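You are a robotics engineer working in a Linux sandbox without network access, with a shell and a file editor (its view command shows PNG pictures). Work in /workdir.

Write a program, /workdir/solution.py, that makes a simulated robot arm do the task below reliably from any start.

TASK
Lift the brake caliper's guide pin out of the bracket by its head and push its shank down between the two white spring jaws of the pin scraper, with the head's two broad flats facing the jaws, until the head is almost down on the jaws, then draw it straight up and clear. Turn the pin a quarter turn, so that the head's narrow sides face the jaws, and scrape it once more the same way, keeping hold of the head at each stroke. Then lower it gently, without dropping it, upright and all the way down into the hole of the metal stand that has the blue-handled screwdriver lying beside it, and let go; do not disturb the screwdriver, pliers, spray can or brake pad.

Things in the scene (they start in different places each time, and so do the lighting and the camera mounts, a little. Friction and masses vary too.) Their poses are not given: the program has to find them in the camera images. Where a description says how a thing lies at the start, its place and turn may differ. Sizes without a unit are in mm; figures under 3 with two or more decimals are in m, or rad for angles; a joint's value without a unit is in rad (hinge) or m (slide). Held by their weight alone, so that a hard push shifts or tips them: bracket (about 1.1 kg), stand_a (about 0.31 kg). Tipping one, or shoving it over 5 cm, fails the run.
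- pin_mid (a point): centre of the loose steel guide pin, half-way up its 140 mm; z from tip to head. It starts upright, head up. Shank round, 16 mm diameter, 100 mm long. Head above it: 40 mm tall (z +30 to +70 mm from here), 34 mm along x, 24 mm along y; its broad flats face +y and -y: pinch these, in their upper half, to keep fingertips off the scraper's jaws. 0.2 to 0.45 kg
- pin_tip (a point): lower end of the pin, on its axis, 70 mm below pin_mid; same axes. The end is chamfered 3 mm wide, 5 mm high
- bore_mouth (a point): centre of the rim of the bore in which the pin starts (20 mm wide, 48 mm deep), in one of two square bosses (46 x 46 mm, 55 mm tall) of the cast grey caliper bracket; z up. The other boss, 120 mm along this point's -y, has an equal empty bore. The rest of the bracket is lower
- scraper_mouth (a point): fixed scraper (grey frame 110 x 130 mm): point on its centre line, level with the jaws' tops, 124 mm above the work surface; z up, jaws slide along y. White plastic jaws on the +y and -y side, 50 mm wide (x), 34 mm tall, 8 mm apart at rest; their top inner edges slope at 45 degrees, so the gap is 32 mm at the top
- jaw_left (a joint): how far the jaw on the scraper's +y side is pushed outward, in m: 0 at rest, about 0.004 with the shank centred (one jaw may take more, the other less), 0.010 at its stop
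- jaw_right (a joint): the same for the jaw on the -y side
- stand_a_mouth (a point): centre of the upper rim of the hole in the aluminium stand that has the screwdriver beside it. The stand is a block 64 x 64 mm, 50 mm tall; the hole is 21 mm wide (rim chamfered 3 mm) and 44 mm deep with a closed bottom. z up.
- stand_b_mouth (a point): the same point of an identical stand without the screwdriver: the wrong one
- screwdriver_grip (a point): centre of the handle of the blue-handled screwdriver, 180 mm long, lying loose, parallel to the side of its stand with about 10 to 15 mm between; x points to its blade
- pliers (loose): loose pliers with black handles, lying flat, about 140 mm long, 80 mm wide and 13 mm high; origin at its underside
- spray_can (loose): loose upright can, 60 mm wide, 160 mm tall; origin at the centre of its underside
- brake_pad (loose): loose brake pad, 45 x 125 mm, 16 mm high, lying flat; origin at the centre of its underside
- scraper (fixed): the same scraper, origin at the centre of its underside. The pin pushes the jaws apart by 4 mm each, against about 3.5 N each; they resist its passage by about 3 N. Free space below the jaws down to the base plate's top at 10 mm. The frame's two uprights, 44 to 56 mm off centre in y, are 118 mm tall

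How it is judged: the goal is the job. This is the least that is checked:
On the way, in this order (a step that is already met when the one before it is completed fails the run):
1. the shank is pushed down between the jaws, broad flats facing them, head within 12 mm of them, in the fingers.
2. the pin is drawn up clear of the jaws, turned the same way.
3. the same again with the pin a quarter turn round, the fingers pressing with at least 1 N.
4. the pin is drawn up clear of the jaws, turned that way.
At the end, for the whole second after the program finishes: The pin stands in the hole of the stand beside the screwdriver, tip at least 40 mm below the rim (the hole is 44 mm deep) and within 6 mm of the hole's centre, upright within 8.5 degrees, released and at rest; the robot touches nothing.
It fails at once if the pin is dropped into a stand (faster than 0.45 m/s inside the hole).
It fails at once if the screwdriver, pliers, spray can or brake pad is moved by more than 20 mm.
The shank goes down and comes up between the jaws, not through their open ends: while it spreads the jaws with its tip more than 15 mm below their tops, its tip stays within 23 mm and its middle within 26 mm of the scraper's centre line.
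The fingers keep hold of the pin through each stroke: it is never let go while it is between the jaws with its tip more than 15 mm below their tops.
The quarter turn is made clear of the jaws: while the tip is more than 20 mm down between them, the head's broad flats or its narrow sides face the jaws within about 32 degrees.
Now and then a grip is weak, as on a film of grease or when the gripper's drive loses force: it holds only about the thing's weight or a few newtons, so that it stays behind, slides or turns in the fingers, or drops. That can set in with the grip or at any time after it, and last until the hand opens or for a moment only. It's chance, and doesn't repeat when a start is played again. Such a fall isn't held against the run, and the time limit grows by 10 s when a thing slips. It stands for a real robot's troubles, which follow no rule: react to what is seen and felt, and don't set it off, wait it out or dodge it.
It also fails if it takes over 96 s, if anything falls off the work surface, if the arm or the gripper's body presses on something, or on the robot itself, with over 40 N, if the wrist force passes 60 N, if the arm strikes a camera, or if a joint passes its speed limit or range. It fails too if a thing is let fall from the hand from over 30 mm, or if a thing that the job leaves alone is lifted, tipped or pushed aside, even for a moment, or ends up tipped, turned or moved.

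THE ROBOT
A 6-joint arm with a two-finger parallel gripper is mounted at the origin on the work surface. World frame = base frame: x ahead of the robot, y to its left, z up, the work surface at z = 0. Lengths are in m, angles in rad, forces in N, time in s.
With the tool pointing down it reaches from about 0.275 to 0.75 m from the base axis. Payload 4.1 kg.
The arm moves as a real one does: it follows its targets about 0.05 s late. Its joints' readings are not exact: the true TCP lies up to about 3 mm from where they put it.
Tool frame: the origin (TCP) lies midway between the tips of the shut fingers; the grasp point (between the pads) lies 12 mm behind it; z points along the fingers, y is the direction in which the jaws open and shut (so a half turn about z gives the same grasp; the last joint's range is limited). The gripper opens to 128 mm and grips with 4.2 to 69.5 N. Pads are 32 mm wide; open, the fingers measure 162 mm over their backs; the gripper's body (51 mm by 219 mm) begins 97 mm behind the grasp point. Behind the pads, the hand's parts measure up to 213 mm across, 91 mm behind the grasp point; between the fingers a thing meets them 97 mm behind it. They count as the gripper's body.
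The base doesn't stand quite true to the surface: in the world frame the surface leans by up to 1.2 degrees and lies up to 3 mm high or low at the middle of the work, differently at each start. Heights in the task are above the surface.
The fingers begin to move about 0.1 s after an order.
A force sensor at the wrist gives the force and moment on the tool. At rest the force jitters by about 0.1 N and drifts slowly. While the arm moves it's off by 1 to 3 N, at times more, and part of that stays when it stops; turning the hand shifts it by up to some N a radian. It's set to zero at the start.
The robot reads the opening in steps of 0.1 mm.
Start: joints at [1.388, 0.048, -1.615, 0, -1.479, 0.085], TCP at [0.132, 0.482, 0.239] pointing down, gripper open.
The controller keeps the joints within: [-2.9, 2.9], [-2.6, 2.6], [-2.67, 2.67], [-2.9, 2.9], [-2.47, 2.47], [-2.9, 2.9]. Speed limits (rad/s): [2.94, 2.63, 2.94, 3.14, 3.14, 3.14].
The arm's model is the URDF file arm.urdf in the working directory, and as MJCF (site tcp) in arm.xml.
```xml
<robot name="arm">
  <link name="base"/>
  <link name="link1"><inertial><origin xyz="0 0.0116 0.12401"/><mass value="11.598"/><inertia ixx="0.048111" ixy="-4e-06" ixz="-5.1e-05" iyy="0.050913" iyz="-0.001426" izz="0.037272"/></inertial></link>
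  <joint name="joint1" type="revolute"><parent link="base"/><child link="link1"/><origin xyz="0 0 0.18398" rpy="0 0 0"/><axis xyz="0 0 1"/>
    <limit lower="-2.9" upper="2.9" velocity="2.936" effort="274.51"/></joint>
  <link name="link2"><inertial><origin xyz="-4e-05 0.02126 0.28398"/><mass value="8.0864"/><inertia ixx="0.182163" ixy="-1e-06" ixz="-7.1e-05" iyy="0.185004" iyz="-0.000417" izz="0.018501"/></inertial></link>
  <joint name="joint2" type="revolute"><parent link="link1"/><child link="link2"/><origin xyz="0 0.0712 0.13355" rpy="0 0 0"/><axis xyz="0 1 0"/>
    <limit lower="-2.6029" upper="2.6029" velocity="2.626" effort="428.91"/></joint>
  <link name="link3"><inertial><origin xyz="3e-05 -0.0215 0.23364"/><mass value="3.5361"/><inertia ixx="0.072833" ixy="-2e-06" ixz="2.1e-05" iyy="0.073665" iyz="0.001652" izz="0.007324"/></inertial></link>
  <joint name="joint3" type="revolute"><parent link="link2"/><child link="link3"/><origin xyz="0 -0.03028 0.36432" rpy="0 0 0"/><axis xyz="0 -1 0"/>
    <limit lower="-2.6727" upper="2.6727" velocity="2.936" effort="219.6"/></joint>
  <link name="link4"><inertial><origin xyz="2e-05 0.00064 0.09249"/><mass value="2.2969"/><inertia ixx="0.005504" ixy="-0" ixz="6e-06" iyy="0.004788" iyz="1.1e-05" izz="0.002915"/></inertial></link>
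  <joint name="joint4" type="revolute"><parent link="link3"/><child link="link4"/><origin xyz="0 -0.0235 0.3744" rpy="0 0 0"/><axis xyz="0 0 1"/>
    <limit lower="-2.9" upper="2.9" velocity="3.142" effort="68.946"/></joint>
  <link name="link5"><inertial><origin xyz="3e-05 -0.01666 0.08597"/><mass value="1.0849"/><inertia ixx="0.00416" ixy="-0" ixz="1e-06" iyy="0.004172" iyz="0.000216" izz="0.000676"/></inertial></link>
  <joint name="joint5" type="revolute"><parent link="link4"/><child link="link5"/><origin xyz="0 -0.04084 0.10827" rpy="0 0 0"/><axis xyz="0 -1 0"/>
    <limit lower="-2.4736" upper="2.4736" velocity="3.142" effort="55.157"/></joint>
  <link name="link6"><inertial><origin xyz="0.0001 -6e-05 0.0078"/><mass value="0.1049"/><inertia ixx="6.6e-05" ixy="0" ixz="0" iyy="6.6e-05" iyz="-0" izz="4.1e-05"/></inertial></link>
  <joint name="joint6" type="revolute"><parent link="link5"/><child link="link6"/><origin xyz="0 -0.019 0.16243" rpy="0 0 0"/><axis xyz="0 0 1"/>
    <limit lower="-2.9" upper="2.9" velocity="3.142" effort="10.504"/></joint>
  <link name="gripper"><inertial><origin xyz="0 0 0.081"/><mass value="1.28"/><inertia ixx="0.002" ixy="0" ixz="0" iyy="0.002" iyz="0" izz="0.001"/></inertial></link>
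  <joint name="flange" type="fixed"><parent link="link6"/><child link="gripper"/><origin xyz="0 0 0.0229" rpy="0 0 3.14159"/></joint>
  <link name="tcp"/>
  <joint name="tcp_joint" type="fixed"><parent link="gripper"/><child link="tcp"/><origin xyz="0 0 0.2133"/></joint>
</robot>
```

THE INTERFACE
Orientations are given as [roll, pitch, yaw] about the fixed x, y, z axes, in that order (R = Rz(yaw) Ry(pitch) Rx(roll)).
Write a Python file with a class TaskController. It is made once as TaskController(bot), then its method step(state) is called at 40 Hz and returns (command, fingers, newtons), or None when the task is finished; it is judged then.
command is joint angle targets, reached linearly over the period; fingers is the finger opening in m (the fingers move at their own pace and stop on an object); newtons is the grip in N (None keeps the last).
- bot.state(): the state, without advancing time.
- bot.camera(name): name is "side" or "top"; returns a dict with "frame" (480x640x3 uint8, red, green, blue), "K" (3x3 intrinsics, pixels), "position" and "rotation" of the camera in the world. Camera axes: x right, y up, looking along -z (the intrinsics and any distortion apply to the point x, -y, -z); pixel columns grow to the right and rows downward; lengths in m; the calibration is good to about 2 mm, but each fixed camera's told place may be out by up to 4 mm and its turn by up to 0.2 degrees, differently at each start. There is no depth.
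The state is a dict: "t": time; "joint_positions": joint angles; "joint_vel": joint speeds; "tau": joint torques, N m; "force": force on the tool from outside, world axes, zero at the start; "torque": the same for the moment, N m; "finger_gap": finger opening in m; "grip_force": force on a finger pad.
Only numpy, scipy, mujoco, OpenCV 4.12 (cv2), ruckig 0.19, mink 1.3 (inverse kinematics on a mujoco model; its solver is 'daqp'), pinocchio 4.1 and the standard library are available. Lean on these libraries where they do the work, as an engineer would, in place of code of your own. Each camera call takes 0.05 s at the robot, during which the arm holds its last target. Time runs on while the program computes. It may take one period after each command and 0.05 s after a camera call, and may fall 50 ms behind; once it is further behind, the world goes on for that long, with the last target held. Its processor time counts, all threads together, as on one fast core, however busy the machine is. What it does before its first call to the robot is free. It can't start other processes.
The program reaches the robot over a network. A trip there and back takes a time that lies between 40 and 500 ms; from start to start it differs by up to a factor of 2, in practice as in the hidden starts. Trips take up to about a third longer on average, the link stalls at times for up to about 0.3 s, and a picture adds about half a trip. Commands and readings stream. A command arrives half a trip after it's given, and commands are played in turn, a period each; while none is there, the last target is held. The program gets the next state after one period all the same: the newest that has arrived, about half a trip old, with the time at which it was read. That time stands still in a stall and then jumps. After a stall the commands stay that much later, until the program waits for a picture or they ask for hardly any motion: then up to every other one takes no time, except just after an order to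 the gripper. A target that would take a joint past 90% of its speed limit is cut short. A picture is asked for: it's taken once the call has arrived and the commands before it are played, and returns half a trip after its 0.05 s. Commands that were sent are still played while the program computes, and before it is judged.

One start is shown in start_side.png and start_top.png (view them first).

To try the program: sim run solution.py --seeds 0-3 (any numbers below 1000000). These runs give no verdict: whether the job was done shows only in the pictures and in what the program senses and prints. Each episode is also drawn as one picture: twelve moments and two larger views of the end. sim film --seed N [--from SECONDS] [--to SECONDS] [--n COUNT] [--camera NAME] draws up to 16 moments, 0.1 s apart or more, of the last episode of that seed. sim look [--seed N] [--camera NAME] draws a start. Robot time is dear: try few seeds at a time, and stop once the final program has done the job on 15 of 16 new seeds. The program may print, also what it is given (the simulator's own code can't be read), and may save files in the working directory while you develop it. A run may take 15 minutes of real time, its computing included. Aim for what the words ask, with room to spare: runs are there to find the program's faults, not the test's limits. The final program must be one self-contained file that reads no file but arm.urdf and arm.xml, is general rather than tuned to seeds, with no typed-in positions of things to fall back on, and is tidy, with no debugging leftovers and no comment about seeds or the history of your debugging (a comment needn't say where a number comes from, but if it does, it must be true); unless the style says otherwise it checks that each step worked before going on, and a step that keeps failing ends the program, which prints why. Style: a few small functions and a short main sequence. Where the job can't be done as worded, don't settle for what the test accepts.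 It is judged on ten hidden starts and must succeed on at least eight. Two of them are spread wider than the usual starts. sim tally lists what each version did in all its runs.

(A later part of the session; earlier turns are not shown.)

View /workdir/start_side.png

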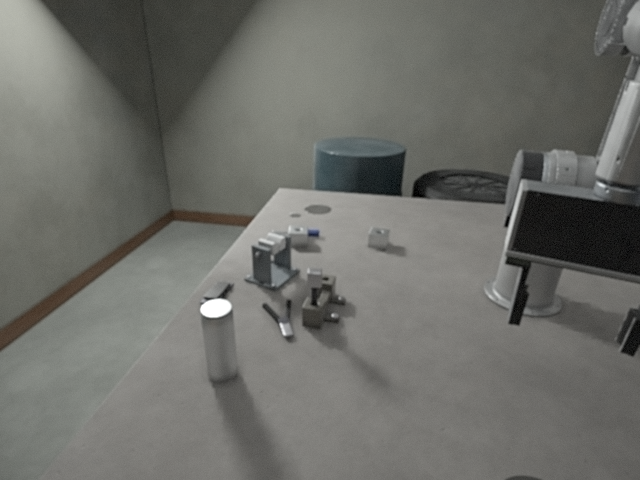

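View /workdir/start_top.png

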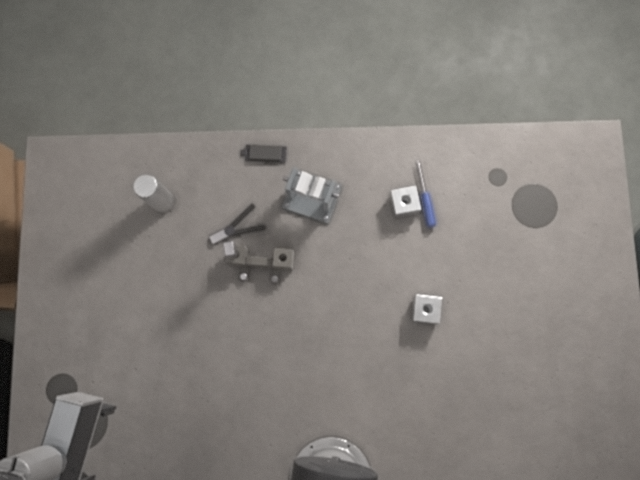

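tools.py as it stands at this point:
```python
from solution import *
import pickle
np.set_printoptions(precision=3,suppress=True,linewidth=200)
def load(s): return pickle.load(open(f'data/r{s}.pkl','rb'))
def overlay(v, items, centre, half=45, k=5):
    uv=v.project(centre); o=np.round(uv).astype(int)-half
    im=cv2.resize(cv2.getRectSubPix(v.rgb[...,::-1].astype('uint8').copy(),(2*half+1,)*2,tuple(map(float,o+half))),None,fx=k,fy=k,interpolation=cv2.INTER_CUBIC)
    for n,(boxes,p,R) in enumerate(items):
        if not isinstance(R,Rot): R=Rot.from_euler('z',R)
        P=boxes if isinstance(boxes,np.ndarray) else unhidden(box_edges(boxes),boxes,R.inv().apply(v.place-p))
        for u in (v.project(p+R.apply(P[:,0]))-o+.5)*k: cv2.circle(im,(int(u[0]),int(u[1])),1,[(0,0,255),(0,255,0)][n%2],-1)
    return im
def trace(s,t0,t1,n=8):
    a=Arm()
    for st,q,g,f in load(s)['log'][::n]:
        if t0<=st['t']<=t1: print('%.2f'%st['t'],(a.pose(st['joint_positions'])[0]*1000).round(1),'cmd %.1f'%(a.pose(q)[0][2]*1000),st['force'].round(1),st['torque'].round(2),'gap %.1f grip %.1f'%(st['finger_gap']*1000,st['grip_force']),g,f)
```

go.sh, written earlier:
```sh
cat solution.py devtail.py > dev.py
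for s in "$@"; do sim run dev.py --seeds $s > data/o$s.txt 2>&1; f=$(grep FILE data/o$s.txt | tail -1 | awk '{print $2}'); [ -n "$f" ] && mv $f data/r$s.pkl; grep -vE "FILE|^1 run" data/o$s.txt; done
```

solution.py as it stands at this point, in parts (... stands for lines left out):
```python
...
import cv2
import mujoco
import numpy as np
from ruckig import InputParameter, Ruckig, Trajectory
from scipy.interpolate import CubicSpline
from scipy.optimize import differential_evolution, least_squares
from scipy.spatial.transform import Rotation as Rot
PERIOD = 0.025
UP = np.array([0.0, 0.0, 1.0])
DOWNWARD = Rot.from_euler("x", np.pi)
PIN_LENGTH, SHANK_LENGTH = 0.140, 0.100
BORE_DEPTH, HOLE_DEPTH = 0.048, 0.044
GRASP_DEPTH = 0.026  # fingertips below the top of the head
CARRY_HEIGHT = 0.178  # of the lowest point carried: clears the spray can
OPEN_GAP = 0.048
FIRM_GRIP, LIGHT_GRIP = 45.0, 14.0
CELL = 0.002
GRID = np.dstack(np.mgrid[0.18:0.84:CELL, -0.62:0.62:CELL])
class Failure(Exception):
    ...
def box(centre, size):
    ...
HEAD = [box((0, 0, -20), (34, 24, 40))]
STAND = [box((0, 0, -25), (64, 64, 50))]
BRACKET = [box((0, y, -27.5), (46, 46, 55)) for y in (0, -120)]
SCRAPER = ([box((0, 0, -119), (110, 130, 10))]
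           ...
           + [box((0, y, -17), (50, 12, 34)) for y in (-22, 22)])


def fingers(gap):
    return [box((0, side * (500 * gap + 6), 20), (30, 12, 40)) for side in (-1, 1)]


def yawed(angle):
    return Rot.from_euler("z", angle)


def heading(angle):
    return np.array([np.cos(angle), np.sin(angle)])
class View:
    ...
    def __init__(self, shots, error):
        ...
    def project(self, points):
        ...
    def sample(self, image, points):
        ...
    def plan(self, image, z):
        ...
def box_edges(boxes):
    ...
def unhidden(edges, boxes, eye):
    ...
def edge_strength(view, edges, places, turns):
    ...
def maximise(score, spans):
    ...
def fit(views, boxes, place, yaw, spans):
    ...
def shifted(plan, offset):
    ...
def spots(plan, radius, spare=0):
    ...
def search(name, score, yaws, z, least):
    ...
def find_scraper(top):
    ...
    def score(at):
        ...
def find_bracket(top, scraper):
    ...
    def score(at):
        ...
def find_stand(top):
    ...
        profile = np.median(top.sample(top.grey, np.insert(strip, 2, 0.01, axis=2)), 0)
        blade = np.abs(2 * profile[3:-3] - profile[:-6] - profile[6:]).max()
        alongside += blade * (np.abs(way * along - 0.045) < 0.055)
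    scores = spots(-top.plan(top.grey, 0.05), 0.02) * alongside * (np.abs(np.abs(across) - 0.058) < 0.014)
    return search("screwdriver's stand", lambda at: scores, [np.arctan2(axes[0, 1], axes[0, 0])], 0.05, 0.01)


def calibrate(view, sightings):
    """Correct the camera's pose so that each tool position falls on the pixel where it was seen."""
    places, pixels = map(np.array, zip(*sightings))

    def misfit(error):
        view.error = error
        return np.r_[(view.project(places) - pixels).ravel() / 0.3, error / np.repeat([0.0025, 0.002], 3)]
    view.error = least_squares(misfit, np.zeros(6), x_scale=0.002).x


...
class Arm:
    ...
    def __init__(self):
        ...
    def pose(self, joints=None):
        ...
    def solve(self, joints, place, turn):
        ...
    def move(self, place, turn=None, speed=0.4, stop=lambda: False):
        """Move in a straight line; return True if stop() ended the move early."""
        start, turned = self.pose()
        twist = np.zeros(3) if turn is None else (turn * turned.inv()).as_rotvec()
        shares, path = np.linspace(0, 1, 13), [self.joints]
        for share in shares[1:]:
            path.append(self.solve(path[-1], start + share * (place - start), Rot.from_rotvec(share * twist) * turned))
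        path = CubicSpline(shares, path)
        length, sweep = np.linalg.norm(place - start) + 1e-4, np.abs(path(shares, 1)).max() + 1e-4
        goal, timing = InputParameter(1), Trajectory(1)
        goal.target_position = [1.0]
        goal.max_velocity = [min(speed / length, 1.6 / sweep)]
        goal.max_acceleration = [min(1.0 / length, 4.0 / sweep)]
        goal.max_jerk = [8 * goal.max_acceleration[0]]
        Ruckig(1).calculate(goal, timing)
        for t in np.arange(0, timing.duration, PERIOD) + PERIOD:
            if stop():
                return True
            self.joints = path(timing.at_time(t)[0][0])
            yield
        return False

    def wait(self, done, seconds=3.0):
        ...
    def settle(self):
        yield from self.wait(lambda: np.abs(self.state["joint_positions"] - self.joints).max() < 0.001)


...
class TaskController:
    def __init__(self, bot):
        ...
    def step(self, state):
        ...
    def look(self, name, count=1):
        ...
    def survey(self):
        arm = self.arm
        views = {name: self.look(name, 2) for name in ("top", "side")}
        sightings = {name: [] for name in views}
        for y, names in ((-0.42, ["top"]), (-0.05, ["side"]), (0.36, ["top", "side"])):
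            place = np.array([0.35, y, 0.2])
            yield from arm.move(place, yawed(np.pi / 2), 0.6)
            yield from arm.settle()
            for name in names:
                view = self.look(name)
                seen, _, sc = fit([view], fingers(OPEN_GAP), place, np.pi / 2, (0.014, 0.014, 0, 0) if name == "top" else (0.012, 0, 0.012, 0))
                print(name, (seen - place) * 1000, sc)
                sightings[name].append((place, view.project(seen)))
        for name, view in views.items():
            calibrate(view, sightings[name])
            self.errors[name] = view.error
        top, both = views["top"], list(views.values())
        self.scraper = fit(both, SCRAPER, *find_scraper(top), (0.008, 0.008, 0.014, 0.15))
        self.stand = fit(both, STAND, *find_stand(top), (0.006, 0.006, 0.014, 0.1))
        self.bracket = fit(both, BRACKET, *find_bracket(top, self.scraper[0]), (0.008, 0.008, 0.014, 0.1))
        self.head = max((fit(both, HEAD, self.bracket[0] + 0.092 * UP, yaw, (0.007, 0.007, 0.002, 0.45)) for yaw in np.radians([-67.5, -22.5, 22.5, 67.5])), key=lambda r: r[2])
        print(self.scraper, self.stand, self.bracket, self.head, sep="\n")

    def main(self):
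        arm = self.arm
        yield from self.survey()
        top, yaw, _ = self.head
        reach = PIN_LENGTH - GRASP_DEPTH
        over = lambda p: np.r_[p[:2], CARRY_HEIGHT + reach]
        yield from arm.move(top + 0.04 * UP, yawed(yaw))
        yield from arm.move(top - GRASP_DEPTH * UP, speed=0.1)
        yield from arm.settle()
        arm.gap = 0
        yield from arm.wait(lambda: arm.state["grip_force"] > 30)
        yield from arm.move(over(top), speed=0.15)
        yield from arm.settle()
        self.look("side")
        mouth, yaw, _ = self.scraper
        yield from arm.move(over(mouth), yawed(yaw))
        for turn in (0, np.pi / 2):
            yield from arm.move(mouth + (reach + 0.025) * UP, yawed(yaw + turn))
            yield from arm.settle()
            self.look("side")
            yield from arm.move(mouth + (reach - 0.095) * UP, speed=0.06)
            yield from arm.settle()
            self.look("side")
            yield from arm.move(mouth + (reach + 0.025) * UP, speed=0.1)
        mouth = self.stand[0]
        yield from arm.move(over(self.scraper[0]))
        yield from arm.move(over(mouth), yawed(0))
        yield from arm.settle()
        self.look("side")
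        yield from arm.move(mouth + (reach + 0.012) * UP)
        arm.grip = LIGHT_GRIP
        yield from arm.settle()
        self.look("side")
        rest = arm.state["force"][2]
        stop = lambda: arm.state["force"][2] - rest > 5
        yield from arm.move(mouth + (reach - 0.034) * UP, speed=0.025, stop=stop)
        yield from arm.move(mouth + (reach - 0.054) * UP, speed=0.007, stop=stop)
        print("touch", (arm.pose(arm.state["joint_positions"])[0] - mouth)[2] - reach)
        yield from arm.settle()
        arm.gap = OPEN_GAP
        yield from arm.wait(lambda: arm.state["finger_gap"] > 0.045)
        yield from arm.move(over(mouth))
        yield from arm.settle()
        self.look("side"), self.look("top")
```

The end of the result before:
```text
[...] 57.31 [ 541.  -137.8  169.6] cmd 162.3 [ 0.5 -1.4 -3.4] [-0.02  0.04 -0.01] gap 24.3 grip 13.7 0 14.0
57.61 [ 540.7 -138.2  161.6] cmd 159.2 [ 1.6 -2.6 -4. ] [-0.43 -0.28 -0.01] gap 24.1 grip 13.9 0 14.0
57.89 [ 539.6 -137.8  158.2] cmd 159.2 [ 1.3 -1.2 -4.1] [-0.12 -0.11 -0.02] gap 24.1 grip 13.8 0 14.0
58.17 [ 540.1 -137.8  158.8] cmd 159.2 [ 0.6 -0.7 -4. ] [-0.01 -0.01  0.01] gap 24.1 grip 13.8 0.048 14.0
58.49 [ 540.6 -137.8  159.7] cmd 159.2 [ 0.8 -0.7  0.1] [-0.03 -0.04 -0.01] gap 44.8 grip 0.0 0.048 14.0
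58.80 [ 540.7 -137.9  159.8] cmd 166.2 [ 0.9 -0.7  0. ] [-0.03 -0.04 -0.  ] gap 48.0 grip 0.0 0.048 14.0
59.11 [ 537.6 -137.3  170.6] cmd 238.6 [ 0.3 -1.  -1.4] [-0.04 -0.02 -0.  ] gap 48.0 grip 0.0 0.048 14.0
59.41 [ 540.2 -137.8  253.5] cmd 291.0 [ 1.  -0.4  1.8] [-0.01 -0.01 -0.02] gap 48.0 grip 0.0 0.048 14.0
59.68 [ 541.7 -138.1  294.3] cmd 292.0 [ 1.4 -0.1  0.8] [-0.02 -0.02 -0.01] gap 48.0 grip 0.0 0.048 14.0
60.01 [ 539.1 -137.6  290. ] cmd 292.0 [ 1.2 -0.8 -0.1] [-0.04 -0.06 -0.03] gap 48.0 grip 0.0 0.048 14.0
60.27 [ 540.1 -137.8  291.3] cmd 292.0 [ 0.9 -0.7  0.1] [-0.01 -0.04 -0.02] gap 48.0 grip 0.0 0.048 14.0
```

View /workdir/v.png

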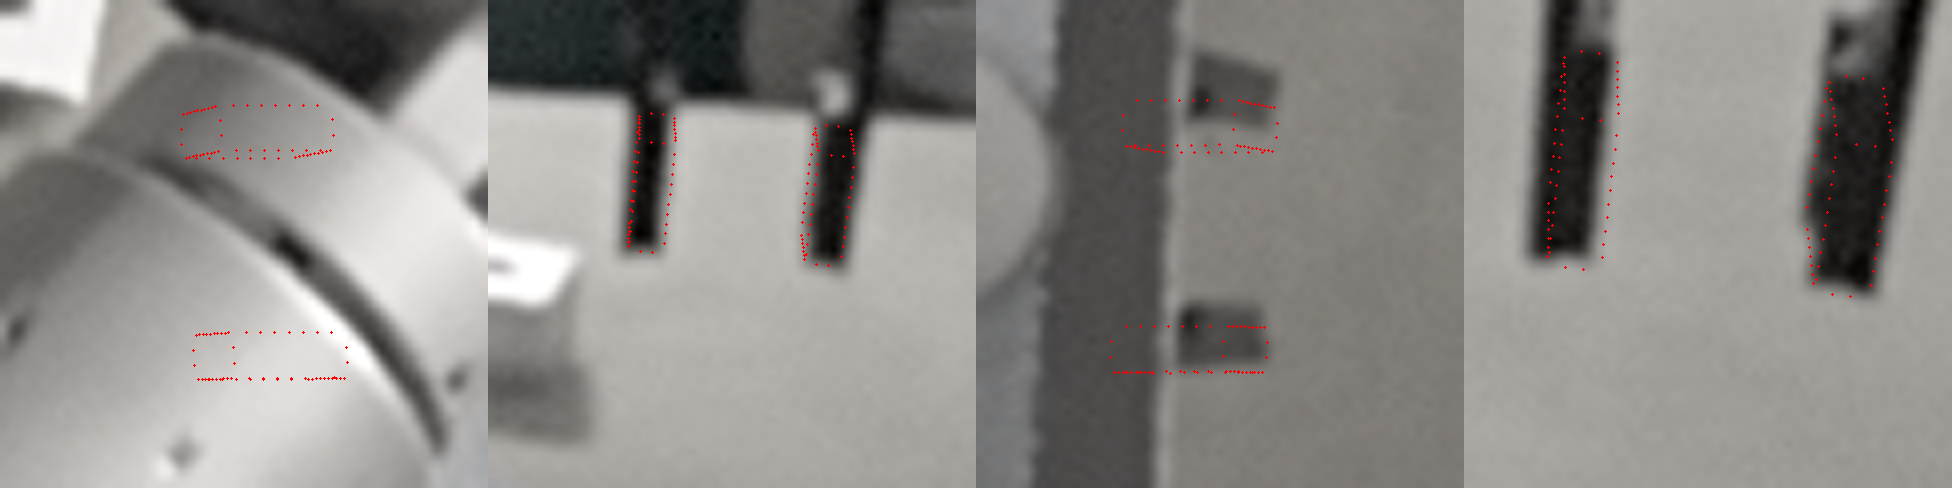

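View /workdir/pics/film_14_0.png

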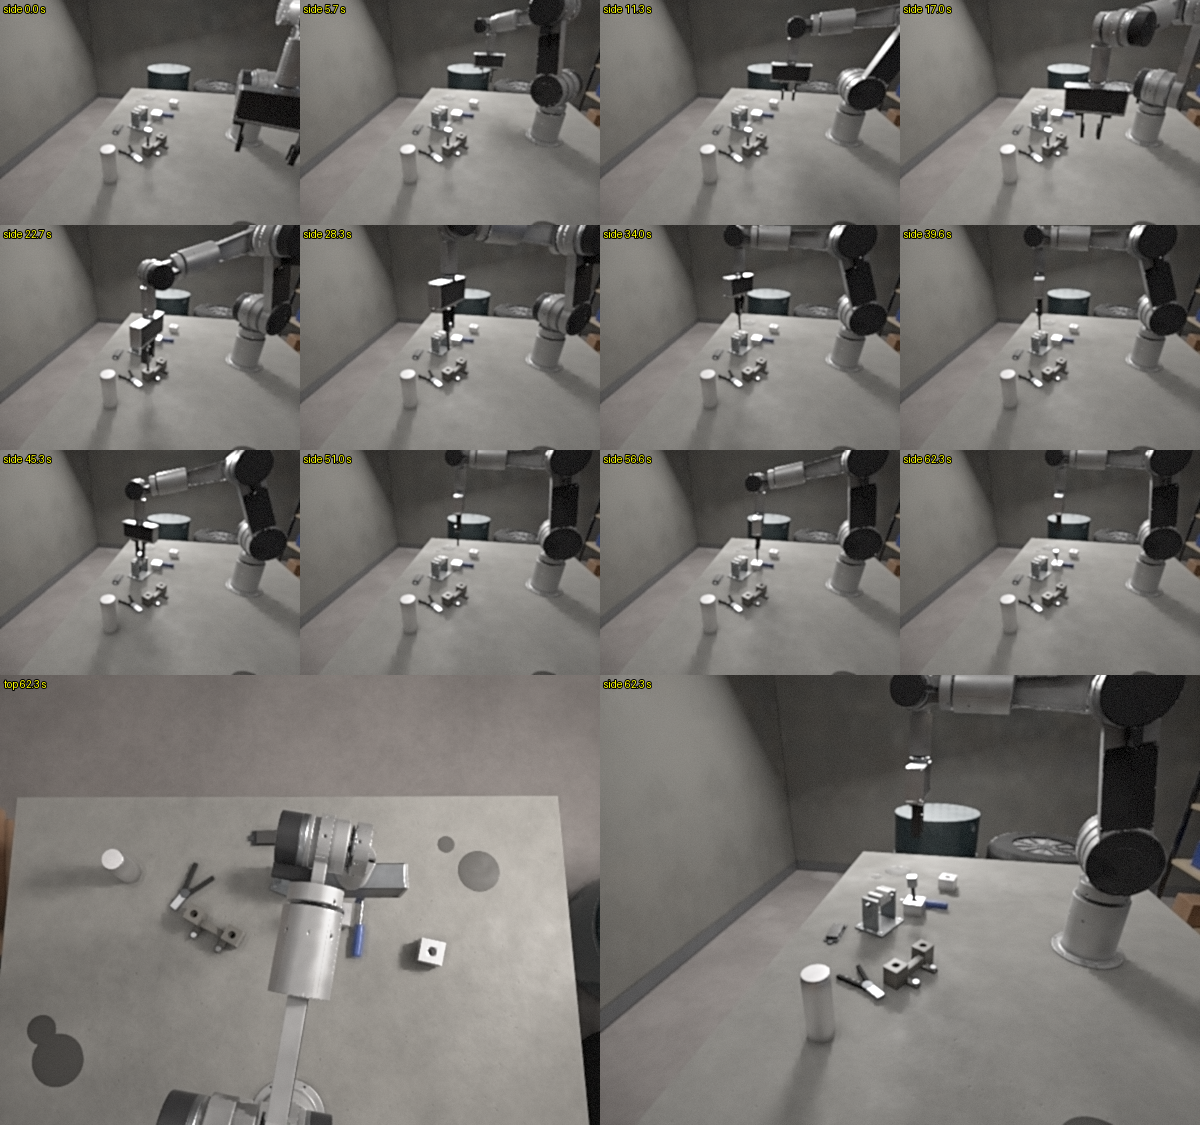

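```bash
cd /workdir; python3 - <<'E'
s=open('solution.py').read()
s=s.replace('''        yield from self.wait(lambda: np.abs(self.state["joint_positions"] - self.joints).max() < 0.001)''','''        """Hold until the readings show the arm at rest after the last command."""
        yield from range(int(self.lag / PERIOD))
        yield from self.wait(lambda: np.abs(self.state["joint_vel"]).max() < 0.012
                             and np.abs(self.state["joint_positions"] - self.joints).max() < 0.012)''')
s=s.replace("min(1.0 / length, 4.0 / sweep)","min(2.0 * max(speed, 0.03) / length, 4.0 / sweep)").replace("[8 * goal","[5 * goal")
s=s.replace('''        sightings = {name''','''        arm.lag = self.bot.state()["t"] / 5
        sightings = {name''')
a=s.index("        for y, names in"); b=s.index("        for name, view in views.items")
s=s[:a]+'''        for y, tilt, names in ((-0.3, 0.45, ["top"]), (0.36, -0.3, ["top", "side"])):
            yield from arm.move(np.array([0.33, y, 0.2]), Rot.from_euler("zx", [np.pi / 2, tilt]), 0.6)
            yield from arm.settle()
            place, turn = arm.pose(arm.state["joint_positions"])
            for name in names:
                sightings[name].append((place, sight_fingers(self.look(name), place, turn)))
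'''+s[b:]
s=s.replace('''def calibrate(''','''def sight_fingers(view, place, turn):
    """The pixel at which the view shows the TCP, from the outline of the open fingers."""
    edges = unhidden(box_edges(fingers(OPEN_GAP)), fingers(OPEN_GAP), turn.inv().apply(view.place - place))
    edges = edges[edges[:, 0, 2] < 0.025]
    plane = view.turn.as_matrix().T[:2]
    shift, sc = maximise(lambda x: edge_strength(view, edges, place + x @ plane, turn), (0.014, 0.014))
    print("fingers", shift * 1000, sc)
    return view.project(place + shift @ plane)


def calibrate(''')
s=s.replace("        yield from self.survey()\n","        yield from self.survey()\n        return\n")
open('solution.py','w').write(s)
E
cp data/r0.pkl data/r900.pkl; bash go.sh 0 1 2 6 9 10
cat > t3.py <<'E'
from tools import *
import sys
a=Arm();cols=[]
for s in sys.argv[1:]:
  d=load(s);ims=[]
  for p in d['pics'][2:5]:
    v=View(p['shots'],d['errors'][p['name']]); P,R=a.pose(p['st']['joint_positions']); ims.append(overlay(v,[(fingers(.048),P,R)],P,26,6))
  cols.append(np.vstack(ims))
d=load(900);ims=[]
for p in [d['pics'][i] for i in (6,7,8,9,10,12)]:
    v=View(p['shots'],d['errors'][p['name']]); P,R=a.pose(p['st']['joint_positions']); ims.append(cv2.resize(overlay(v,[],P-.04*UP,40,4),(318,318)))
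cv2.imwrite('v.png',np.vstack([np.hstack(cols),np.hstack(ims)]))
E
python3 t3.py 0 1 2 6 9 10
```

View /workdir/v.png

```text
seed 0: ran (11.84 s, 0.72 s of it while the program computed)
  peaks (forces smoothed over 0.04 s; joint_speed as a share of its limit): {'wrist_N': 1.85, 'joint_speed': 0.54}
  printed:
    fingers [1.4089 3.0482] 1.7066382626017027
    fingers [-2.4019  5.919 ] 1.3462211018192378
    fingers [-2.1448 -0.2412] 1.6041561288460002
    (array([ 0.6381, -0.0281,  0.1249]), np.float64(-0.38017700931248954), np.float64(1.0880932332846354))
    (array([ 0.5445, -0.1475,  0.0433]), np.float64(-0.10939591707518906), np.float64(1.228786129381346))
    (array([0.5373, 0.249 , 0.0534]), np.float64(-0.5103707558197725), np.float64(0.9916076524729653))
    (array([0.5396, 0.2535, 0.1474]), np.float64(-0.41299772995438494), np.float64(1.1803437617349215))
    Done
seed 0 drawn, picture: /workdir/pics/film_15_0.png
seed 1: ran (11.13 s, 0.71 s of it while the program computed)
  peaks (forces smoothed over 0.04 s; joint_speed as a share of its limit): {'wrist_N': 1.61, 'joint_speed': 0.54}
  printed:
    fingers [-4.7065 -3.0249] 1.6910469131131667
    fingers [-8.6707 -1.0115] 1.607559519274326
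    fingers [-3.2559  0.6706] 1.487876572185573
    (array([0.6849, 0.0197, 0.1194]), np.float64(0.03202774260708761), np.float64(0.9567454611055138))
    (array([ 0.4325, -0.2382,  0.0505]), np.float64(0.002541737900833535), np.float64(1.2466810168853222))
    (array([0.5248, 0.2469, 0.0512]), np.float64(0.02891905096951022), np.float64(0.8486797855264794))
    (array([0.525 , 0.2436, 0.1418]), np.float64(0.17364560276362564), np.float64(1.0133418267116538))
    Done
seed 1 drawn, picture: /workdir/pics/film_16_1.png
seed 2: ran (12.26 s, 0.68 s of it while the program computed)
  peaks (forces smoothed over 0.04 s; joint_speed as a share of its limit): {'wrist_N': 2.4, 'joint_speed': 0.54}
  printed:
    fingers [2.1942 3.7311] 1.5551718523422164
    fingers [-1.6119  6.1375] 1.1573562877444163
    fingers [-7.3055 -1.9419] 1.5377978313910114
    (array([ 0.4811, -0.0692,  0.1226]), np.float64(-0.26185201679888037), np.float64(1.109634917058264))
    (array([ 0.5801, -0.3186,  0.0426]), np.float64(0.0413440234511024), np.float64(1.1504097753451132))
    (array([0.5341, 0.2611, 0.0561]), np.float64(-0.37257769399105034), np.float64(0.9988088601022627))
    (array([0.5326, 0.2587, 0.1489]), np.float64(-0.747913593573653), np.float64(1.1173334172097493))
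    Done
seed 2 drawn, picture: /workdir/pics/film_17_2.png
seed 6: ran (11.52 s, 0.7 s of it while the program computed)
  peaks (forces smoothed over 0.04 s; joint_speed as a share of its limit): {'wrist_N': 2.58, 'joint_speed': 0.54}
  printed:
    fingers [ 5.3023 -1.2889] 1.6123324293198689
    fingers [ 1.9117 -0.5808] 1.4673858781855509
    fingers [-0.6249  0.3024] 1.6357676527084164
    (array([ 0.5075, -0.0215,  0.1224]), np.float64(0.3090099530586761), np.float64(0.9866906852709576))
    (array([ 0.6864, -0.1513,  0.0501]), np.float64(0.13018247853461082), np.float64(1.2660487339472))
    (array([0.5213, 0.2829, 0.0602]), np.float64(-0.11909101808642453), np.float64(0.8393237293695094))
    (array([0.5225, 0.2802, 0.1503]), np.float64(-0.3004514718716409), np.float64(1.0963968015114156))
    Done
seed 6 drawn, picture: /workdir/pics/film_18_6.png
seed 9: ran (12.4 s, 0.66 s of it while the program computed)
  peaks (forces smoothed over 0.04 s; joint_speed as a share of its limit): {'wrist_N': 1.81, 'joint_speed': 0.54}
  printed:
    fingers [1.1558 4.0042] 1.7534233041421148
    fingers [-2.2864  7.5311] 1.3393146376640819
    fingers [-6.2571 -2.8409] 1.4467977283571873
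    (array([ 0.44  , -0.1278,  0.1173]), np.float64(-0.33061471740884973), np.float64(1.0289200442923567))
    (array([ 0.6442, -0.1987,  0.0412]), np.float64(0.10562296692477001), np.float64(1.1298339130668027))
    (array([0.547 , 0.2013, 0.048 ]), np.float64(0.32688253368872944), np.float64(0.7987952436585013))
    (array([0.55  , 0.2021, 0.1404]), np.float64(0.7317482609873618), np.float64(1.0897946222322688))
    Done
seed 9 drawn, picture: /workdir/pics/film_19_9.png
seed 10: ran (11.95 s, 0.73 s of it while the program computed)
  peaks (forces smoothed over 0.04 s; joint_speed as a share of its limit): {'wrist_N': 2.32, 'joint_speed': 0.55}
  printed:
    fingers [ 3.4095 -1.5224] 1.6489835212050783
    fingers [-1.4557  3.2946] 1.275804568490748
    fingers [-1.109  -0.9428] 1.3241322863338807
    (array([0.6297, 0.1531, 0.1231]), np.float64(-0.1180072557232122), np.float64(0.9593523231367584))
    (array([ 0.4958, -0.3694,  0.0476]), np.float64(0.17230982590520408), np.float64(1.2175774912899326))
    (array([0.492 , 0.2103, 0.0573]), np.float64(-0.39814399443356907), np.float64(0.9393561999332698))
    (array([0.4933, 0.2058, 0.1474]), np.float64(-0.0024656794145040406), np.float64(1.173881850619452))
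    Done
seed 10 drawn, picture: /workdir/pics/film_20_10.png
```

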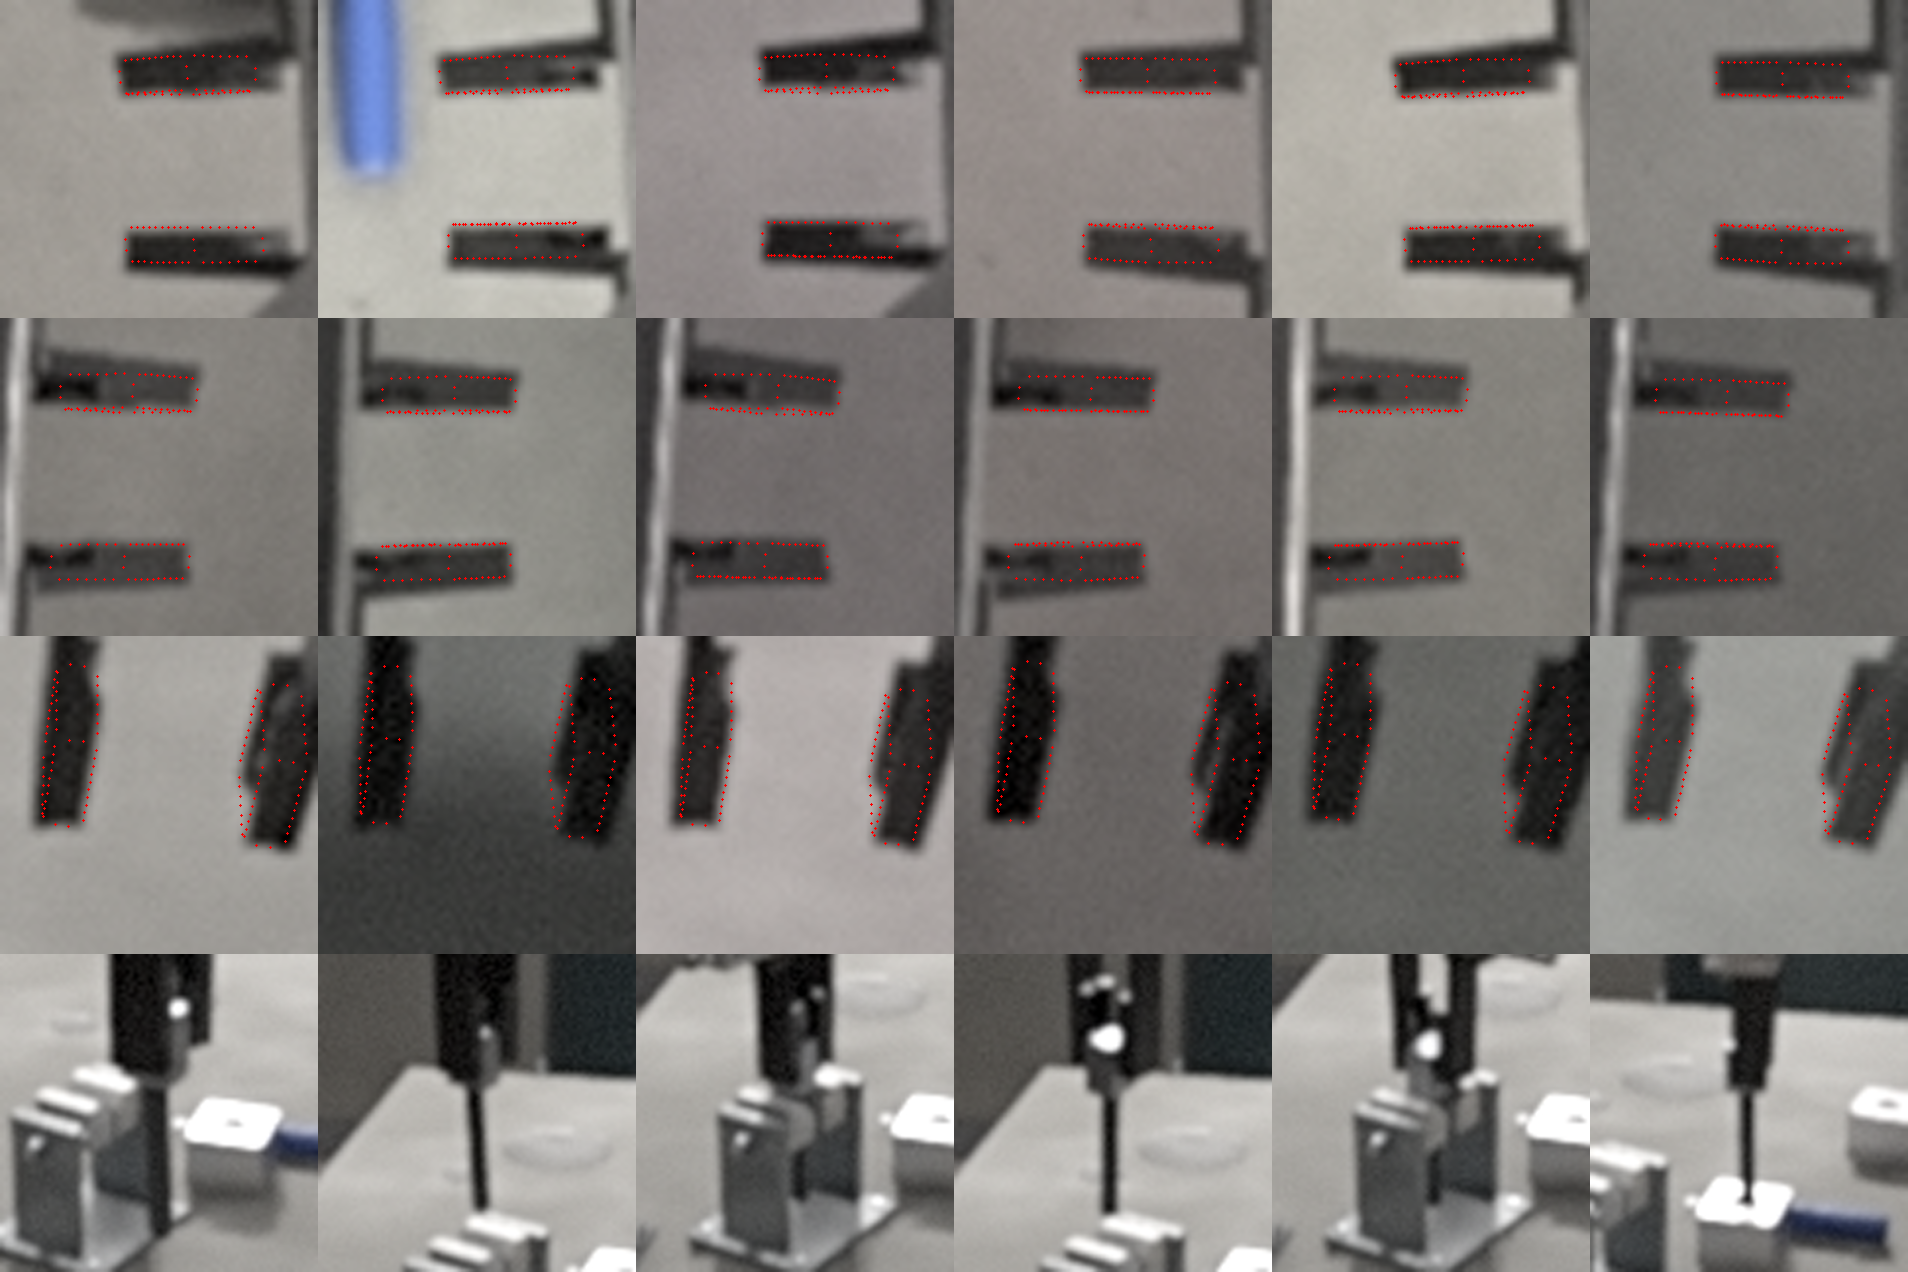

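```bash
cd /workdir; python3 - <<'E'
from tools import *
import solution,io,contextlib
a=Arm(); D=[load(s) for s in(0,1,2,6,9,10)]
for inn,out in((0,12),(0,14),(0.5,14),(0,15),(0.5,14.5),(1,14.5),(0.5,15.5)):
    solution.fingers=lambda gap:[box((0, side * (500 * gap + (inn+out)/2), 20), (32, out-inn, 40)) for side in (-1, 1)]
    f=io.StringIO()
    with contextlib.redirect_stdout(f):
      for d in D:
        for p in d['pics'][2:5]: sight_fingers(View(p['shots'],np.zeros(6)),*a.pose(p['st']['joint_positions']))
    r=np.array(f.getvalue().replace('fingers','').replace('[','').replace(']','').split(),float).reshape(6,3,3)
    print(inn,out,r[...,2].mean(0),(r[:,1]-r[:,0])[:,0],(r[:,1]-r[:,0])[:,1])
E
python3 - <<'E'
s=open('solution.py').read()
s=s.replace("(500 * gap + 6), 20), (30, 12, 40)","(500 * gap + 7.25), 20), (32, 14, 40)")
s=s.replace('''def calibrate(''','''def sight_held_pin(view, before, place, turn, hold):
    """Measure the hold (shift, slide, swing) from the shank: a dark bar that `before` lacks."""
    dark = 1 - np.exp(view.grey - before.grey).clip(0, 1.3)
    aside = np.cross(UP, view.place - place)
    probes = [(h, w, 1 if abs(w) < 8 else -1) for h in range(8, 80, 6) for w in (-13, -10, -6, -3, 3, 6, 10, 13)]
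    probes += [(h, w, 2 * np.sign(h)) for h in (-7, -4.5, -2, 2, 4.5, 7) for w in (-3, 0, 3)]
    heights, widths, weights = np.transpose(probes) * [[0.001], [0.001], [1 / 66]]
    spans = np.array([0.01, 0.025, 0.35])

    def score(changes):
        tips, swings = held_pin(hold + changes)
        points = (place + turn.apply(tips))[:, None] + heights[:, None] * (turn * swings).apply(UP)[:, None]
        contrast = view.sample(dark, points + np.outer(widths, aside / np.linalg.norm(aside))) @ weights
        return contrast - 0.05 * np.abs(changes / spans).sum(1)
    change, contrast = maximise(score, spans)
    return hold + change, contrast


def calibrate(''')
s=s.replace('''def yawed(''','''def held_pin(hold):
    """Place of the tip and turn of the pin in the hand, for a shift across the pads, a slide out and a swing."""
    shift, slide, swing = np.moveaxis(hold[..., None], -2, 0)
    turn = Rot.from_rotvec(swing * [0, 1, 0])
    return shift * [1, 0, 0] + 0.012 * UP - turn.apply((PIN_LENGTH - GRASP_DEPTH + 0.012 + slide) * UP), turn


def yawed(''')
s=s.replace('''def box(c''','''class Slip(Exception):
    """The pin is no longer held as it should be."""


def box(c''')
a=s.index("    def main(self)")
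s=s[:a]+'''    def check_grip(self):
        if not 0.022 < self.arm.state["finger_gap"] < 0.027:
            raise Slip("the head is not between the fingers")

    def carry(self, tip, yaw, speed=0.4, stop=lambda: False):
        offset, swing = held_pin(self.hold)
        turn = yawed(yaw) * swing.inv()
        return (yield from self.arm.move(tip - turn.apply(offset), turn, speed, lambda: self.check_grip() or stop()))

    def tip(self):
        place, turn = self.arm.pose(self.arm.state["joint_positions"])
        return place + turn.apply(held_pin(self.hold)[0])

    def inspect(self):
        yield from self.arm.settle()
        hold, c = sight_held_pin(self.look("side"), self.before["side"], *self.arm.pose(self.arm.state["joint_positions"]), self.hold)
        print("hold", self.arm.state["t"], hold * 1000, held_pin(hold)[0] * 1000, round(c, 2))

    def main(self):
        yield from self.survey()
        try:
            yield from self.work()
        except Slip:
            print("SLIP", self.arm.state["t"])
        yield from self.arm.move(np.r_[self.arm.pose()[0][:2], 0.3])
        yield from self.arm.move(np.array([0.15, 0.45, 0.3]), yawed(1), 0.6)
        self.look("side"), self.look("top")

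    def work(self):
        arm = self.arm
        top, yaw, _ = self.head
        over = lambda p: np.r_[p[:2], CARRY_HEIGHT]
        yield from arm.move(top + 0.03 * UP, yawed(yaw))
        yield from arm.move(top - GRASP_DEPTH * UP, speed=0.06)
        yield from arm.settle()
        arm.gap, self.hold = 0, np.zeros(3)
        t0 = arm.state["torque"]
        yield from arm.wait(lambda: arm.state["grip_force"] > 30)
        print("grasp", arm.state["torque"] - t0, arm.state["finger_gap"], arm.state["grip_force"])
        yield from self.carry(over(top), yaw, 0.15)
        mouth, yaw, _ = self.scraper
        yield from self.carry(over(mouth), yaw)
        for turn in (0, np.pi / 2):
            yield from self.carry(mouth + 0.025 * UP, yaw + turn, 0.1)
            yield from self.inspect()
            t0 = arm.state["torque"]
            yield from self.carry(mouth - 0.095 * UP, yaw + turn, 0.06)
            yield from arm.settle()
            print("stroke", yawed(-yaw).apply(arm.state["torque"] - t0))
            self.look("side")
            yield from self.carry(mouth + 0.025 * UP, yaw + turn, 0.1)
        yield from self.carry(over(mouth), yaw + turn)
        mouth = self.stand[0]
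        yield from self.carry(over(mouth), 0)
        yield from self.carry(mouth + 0.03 * UP, 0, 0.2)
        yield from self.inspect()
        rest, t0 = arm.state["force"][2], arm.state["torque"]
        stop = lambda: arm.state["force"][2] - rest > 6
        yield from self.carry(mouth - 0.034 * UP, 0, 0.025, stop)
        print("hole", arm.state["torque"] - t0)
        yield from self.carry(mouth - 0.054 * UP, 0, 0.005, stop)
        print("touch", (self.tip() - mouth) * 1000)
        yield from arm.move(arm.pose(arm.state["joint_positions"])[0], speed=0.05)
        yield from arm.settle()
        arm.gap = OPEN_GAP
        yield from arm.wait(lambda: arm.state["finger_gap"] > 0.045)
'''
s=s.replace("        views = {name: self.look","        self.before = views = {name: self.look")
s=s.replace('print(self.scraper, self.stand, self.bracket, self.head, sep="\\n")','print(*map(np.hstack, (self.scraper, self.stand, self.bracket, self.head)))')
open('solution.py','w').write(s)
E
bash go.sh 0 1 2 3 4 5
```

```text
0 12 [1.666 1.373 1.512] [-5.675 -5.488 -5.411 -4.979 -4.954 -6.526] [2.84  2.035 2.465 0.767 3.468 4.816]
0 14 [1.836 1.526 1.807] [-5.519 -5.743 -5.561 -5.19  -5.043 -5.678] [2.782 2.132 2.724 0.779 3.267 4.667]
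0.5 14 [1.857 1.54  1.836] [-5.536 -5.793 -5.418 -5.261 -4.96  -5.69 ] [3.399 2.052 2.274 0.716 3.401 4.799]
0 15 [1.861 1.557 1.848] [-5.351 -5.672 -5.505 -5.29  -4.954 -5.782] [2.808 1.965 2.917 0.792 3.034 4.791]
0.5 14.5 [1.872 1.557 1.861] [-5.593 -5.773 -5.46  -5.35  -4.941 -5.995] [3.548 1.986 2.503 0.663 3.33  4.743]
1 14.5 [1.877 1.552 1.87 ] [-5.555 -5.79  -5.5   -5.305 -5.016 -6.388] [3.462 1.906 2.627 0.63  3.747 4.366]
0.5 15.5 [1.883 1.576 1.867] [-5.421 -5.762 -5.599 -5.279 -4.945 -6.407] [3.542 2.001 2.291 0.808 3.452 5.159]
seed 0: ran (47.83 s, 0.73 s of it while the program computed)
  peaks (forces smoothed over 0.04 s; joint_speed as a share of its limit): {'wrist_N': 12.24, 'joint_speed': 0.55}
  printed:
    fingers [2.3061 3.1228] 1.9115999421896586
    fingers [-3.1203  6.1681] 1.5219569494762346
    fingers [-1.4099  0.9575] 1.9515522292478344
    [ 0.6419 -0.0301  0.1221 -0.4007  1.1061] [ 0.5446 -0.1473  0.0414 -0.1164  1.2403] [ 0.5392  0.2562  0.0565 -0.5077  0.9962] [ 0.5392  0.2534  0.149  -0.3628  1.2443]
    grasp [-0.3412  0.0488  0.0135] 0.02384 44.559118151664734
    hold 19.3833 [ 0.0125 -0.7061 27.4883] [  -3.4312    0.     -113.2465] 0.52
    stroke [ 0.0295 -0.0388 -0.0012]
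    hold 27.2667 [-0.0399  1.1163 56.5814] [  -7.2285    0.     -114.9129] 0.49
    stroke [ 0.6601  0.1722 -0.0201]
    hold 36.4917 [-0.3627 -0.9722 36.4264] [  -4.916     0.     -112.9449] 0.47
    hole [ 0.0035 -0.0031 -0.0095]
    touch [  0.1406  -0.0913 -37.8361]
    Done
seed 0 drawn, picture: /workdir/pics/film_21_0.png
seed 1: ran (47.66 s, 0.64 s of it while the program computed)
  peaks (forces smoothed over 0.04 s; joint_speed as a share of its limit): {'wrist_N': 22.35, 'joint_speed': 0.55}
  printed:
    fingers [-3.6869 -3.1268] 1.850668191574355
    fingers [-9.5209 -0.9608] 1.7393109855100817
    fingers [-1.8741  1.0565] 1.8387594441115342
    [0.6849 0.0197 0.1188 0.061  0.9535] [ 0.4325 -0.2379  0.0498 -0.0056  1.2488] [0.5233 0.2471 0.0507 0.0447 0.8414] [0.527  0.2464 0.1422 0.0548 1.0032]
    grasp [-0.0584 -0.0159  0.001 ] 0.02384 44.99616265296936
    hold 18.1417 [-0.0143 -3.5318 34.4333] [  -4.2305    0.     -110.3956] 0.47
    stroke [0.2274 0.2145 0.0008]
    hold 25.425 [-0.0352 -0.1675 65.189 ] [  -8.2322    0.     -113.5652] 0.47
    stroke [0.5471 0.1457 0.0152]
    hold 34.625 [-0.0319 -3.3997 35.7393] [  -4.4126    0.     -110.522 ] 0.42
    hole [ 0.0068 -0.0634 -0.0021]
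    touch [  0.0287  -0.0498 -46.612 ]
    Done
seed 1 drawn, picture: /workdir/pics/film_22_1.png
seed 2: ran (51.28 s, 0.59 s of it while the program computed)
  peaks (forces smoothed over 0.04 s; joint_speed as a share of its limit): {'wrist_N': 14.22, 'joint_speed': 0.54}
  printed:
    fingers [3.0316 5.3694] 1.9135688418558476
    fingers [-2.4239  7.9147] 1.4924030222363098
    fingers [-6.7512 -0.7146] 1.9113071121454428
    [ 0.4828 -0.07    0.1204 -0.2559  1.113 ] [ 0.579  -0.3158  0.0426  0.0494  1.1684] [ 0.5331  0.2613  0.0546 -0.3709  1.0382] [ 0.532   0.2583  0.1472 -0.8027  1.1175]
    grasp [-0.1762  0.2301  0.0143] 0.023989 44.47414577007294
    hold 20.2167 [-0.2984 -3.833  26.7595] [  -3.5672    0.     -110.1232] 0.47
    stroke [ 0.2672  0.2378 -0.0031]
    hold 28.1667 [-0.0822 -2.2136 22.5372] [  -2.8718    0.     -111.7549] 0.49
    stroke [ 0.6198  0.2735 -0.0183]
    hold 37.9083 [-1.3311 -1.2371  5.0097] [  -1.9561    0.     -112.7614] 0.4
    hole [-0.1483 -0.2745  0.0094]
    touch [  0.1382  -0.0008 -42.2443]
    Done
seed 2 drawn, picture: /workdir/pics/film_23_2.png
seed 3: ran (49.5 s, 0.71 s of it while the program computed)
  peaks (forces smoothed over 0.04 s; joint_speed as a share of its limit): {'wrist_N': 10.56, 'joint_speed': 0.54}
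  printed:
    fingers [ 6.7733 -0.11  ] 1.9200199951928025
    fingers [0.6384 2.0988] 1.4222206484935418
    fingers [-0.9698  2.658 ] 1.9707259865352293
    [0.6435 0.0506 0.1225 0.0261 1.043 ] [ 0.539  -0.3091  0.0451  0.1784  1.0311] [0.4936 0.3797 0.0513 0.079  0.926 ] [ 0.4914  0.3763  0.1416 -0.1393  1.1375]
    grasp [-0.3299  0.137  -0.0054] 0.023989 44.18484831418027
    hold 19.175 [-0.0402 -3.4705 -4.3696] [   0.4952    0.     -110.5284] 0.51
    stroke [0.1096 0.2056 0.0009]
    hold 26.675 [ -0.0844   3.0197 112.1736] [ -14.5267    0.     -116.2088] 0.49
    stroke [ 0.4956  0.2361 -0.0174]
    hold 36.1167 [-0.036  -5.991  18.2577] [  -2.227    0.    -107.989] 0.41
    hole [-0.2406 -0.1935 -0.0201]
    touch [  0.1207  -0.1041 -47.487 ]
    Done
seed 3 drawn, picture: /workdir/pics/film_24_3.png
seed 4: ran (49.83 s, 0.68 s of it while the program computed)
  peaks (forces smoothed over 0.04 s; joint_speed as a share of its limit): {'wrist_N': 16.31, 'joint_speed': 0.55}
  printed:
    fingers [ 4.2192 -4.7506] 1.9179641442897692
    fingers [-0.9865  0.7468] 1.4951480796192402
    fingers [-2.5613  0.1173] 1.7454837072655998
    [ 0.6919  0.0092  0.1215 -0.0115  1.0446] [ 0.4296 -0.221   0.0447 -0.0458  1.229 ] [ 0.5303  0.2691  0.0542 -0.6053  0.9702] [ 0.5299  0.2681  0.1461 -1.0015  1.1049]
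    grasp [-0.0484  0.0536 -0.0044] 0.02384 44.924211502075195
    hold 20.5083 [-0.0522 -1.0751 26.784 ] [  -3.3978    0.     -112.8801] 0.44
    stroke [ 0.2875  0.1864 -0.02  ]
    hold 28.2833 [-0.0544  0.4043 35.3811] [  -4.5258    0.     -114.3252] 0.45
    stroke [ 0.7162  0.2089 -0.0003]
    hold 38.2583 [ 0.0546 -0.8162 27.5277] [  -3.3909    0.     -113.1363] 0.38
    hole [ 0.0447 -0.1113  0.0195]
    touch [  0.0307  -0.0372 -36.9067]
    Done
seed 4 drawn, picture: /workdir/pics/film_25_4.png
seed 5: ran (48.5 s, 0.68 s of it while the program computed)
  peaks (forces smoothed over 0.04 s; joint_speed as a share of its limit): {'wrist_N': 10.38, 'joint_speed': 0.54}
  printed:
    fingers [ 2.7492 -1.47  ] 1.8846119639934704
    fingers [-2.4066  2.792 ] 1.48287814652058
    fingers [-1.5824  3.1461] 1.9657297084918262
    [ 0.5194 -0.0812  0.1175 -0.2055  1.0446] [ 0.6238 -0.1846  0.0404  0.1111  1.1726] [ 0.5811  0.2466  0.0547 -0.1709  0.8612] [ 0.581   0.2427  0.1447 -0.5786  1.0989]
    grasp [-0.0706  0.1256 -0.0027] 0.023989 44.177425582311116
    hold 19.25 [-0.3291 -0.8358 11.1633] [  -1.7263    0.     -113.1564] 0.47
    stroke [ 0.0249  0.1976 -0.0033]
    hold 26.725 [-0.0364  1.7699 95.9502] [ -12.2771    0.     -115.1822] 0.46
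    stroke [ 0.9003  0.1724 -0.0166]
    hold 35.9083 [-0.0363 -1.0834 27.1059] [  -3.4218    0.     -112.8707] 0.41
    hole [-0.0442 -0.2097  0.0203]
    touch [  0.0959  -0.0713 -43.9362]
    Done
seed 5 drawn, picture: /workdir/pics/film_26_5.png
```

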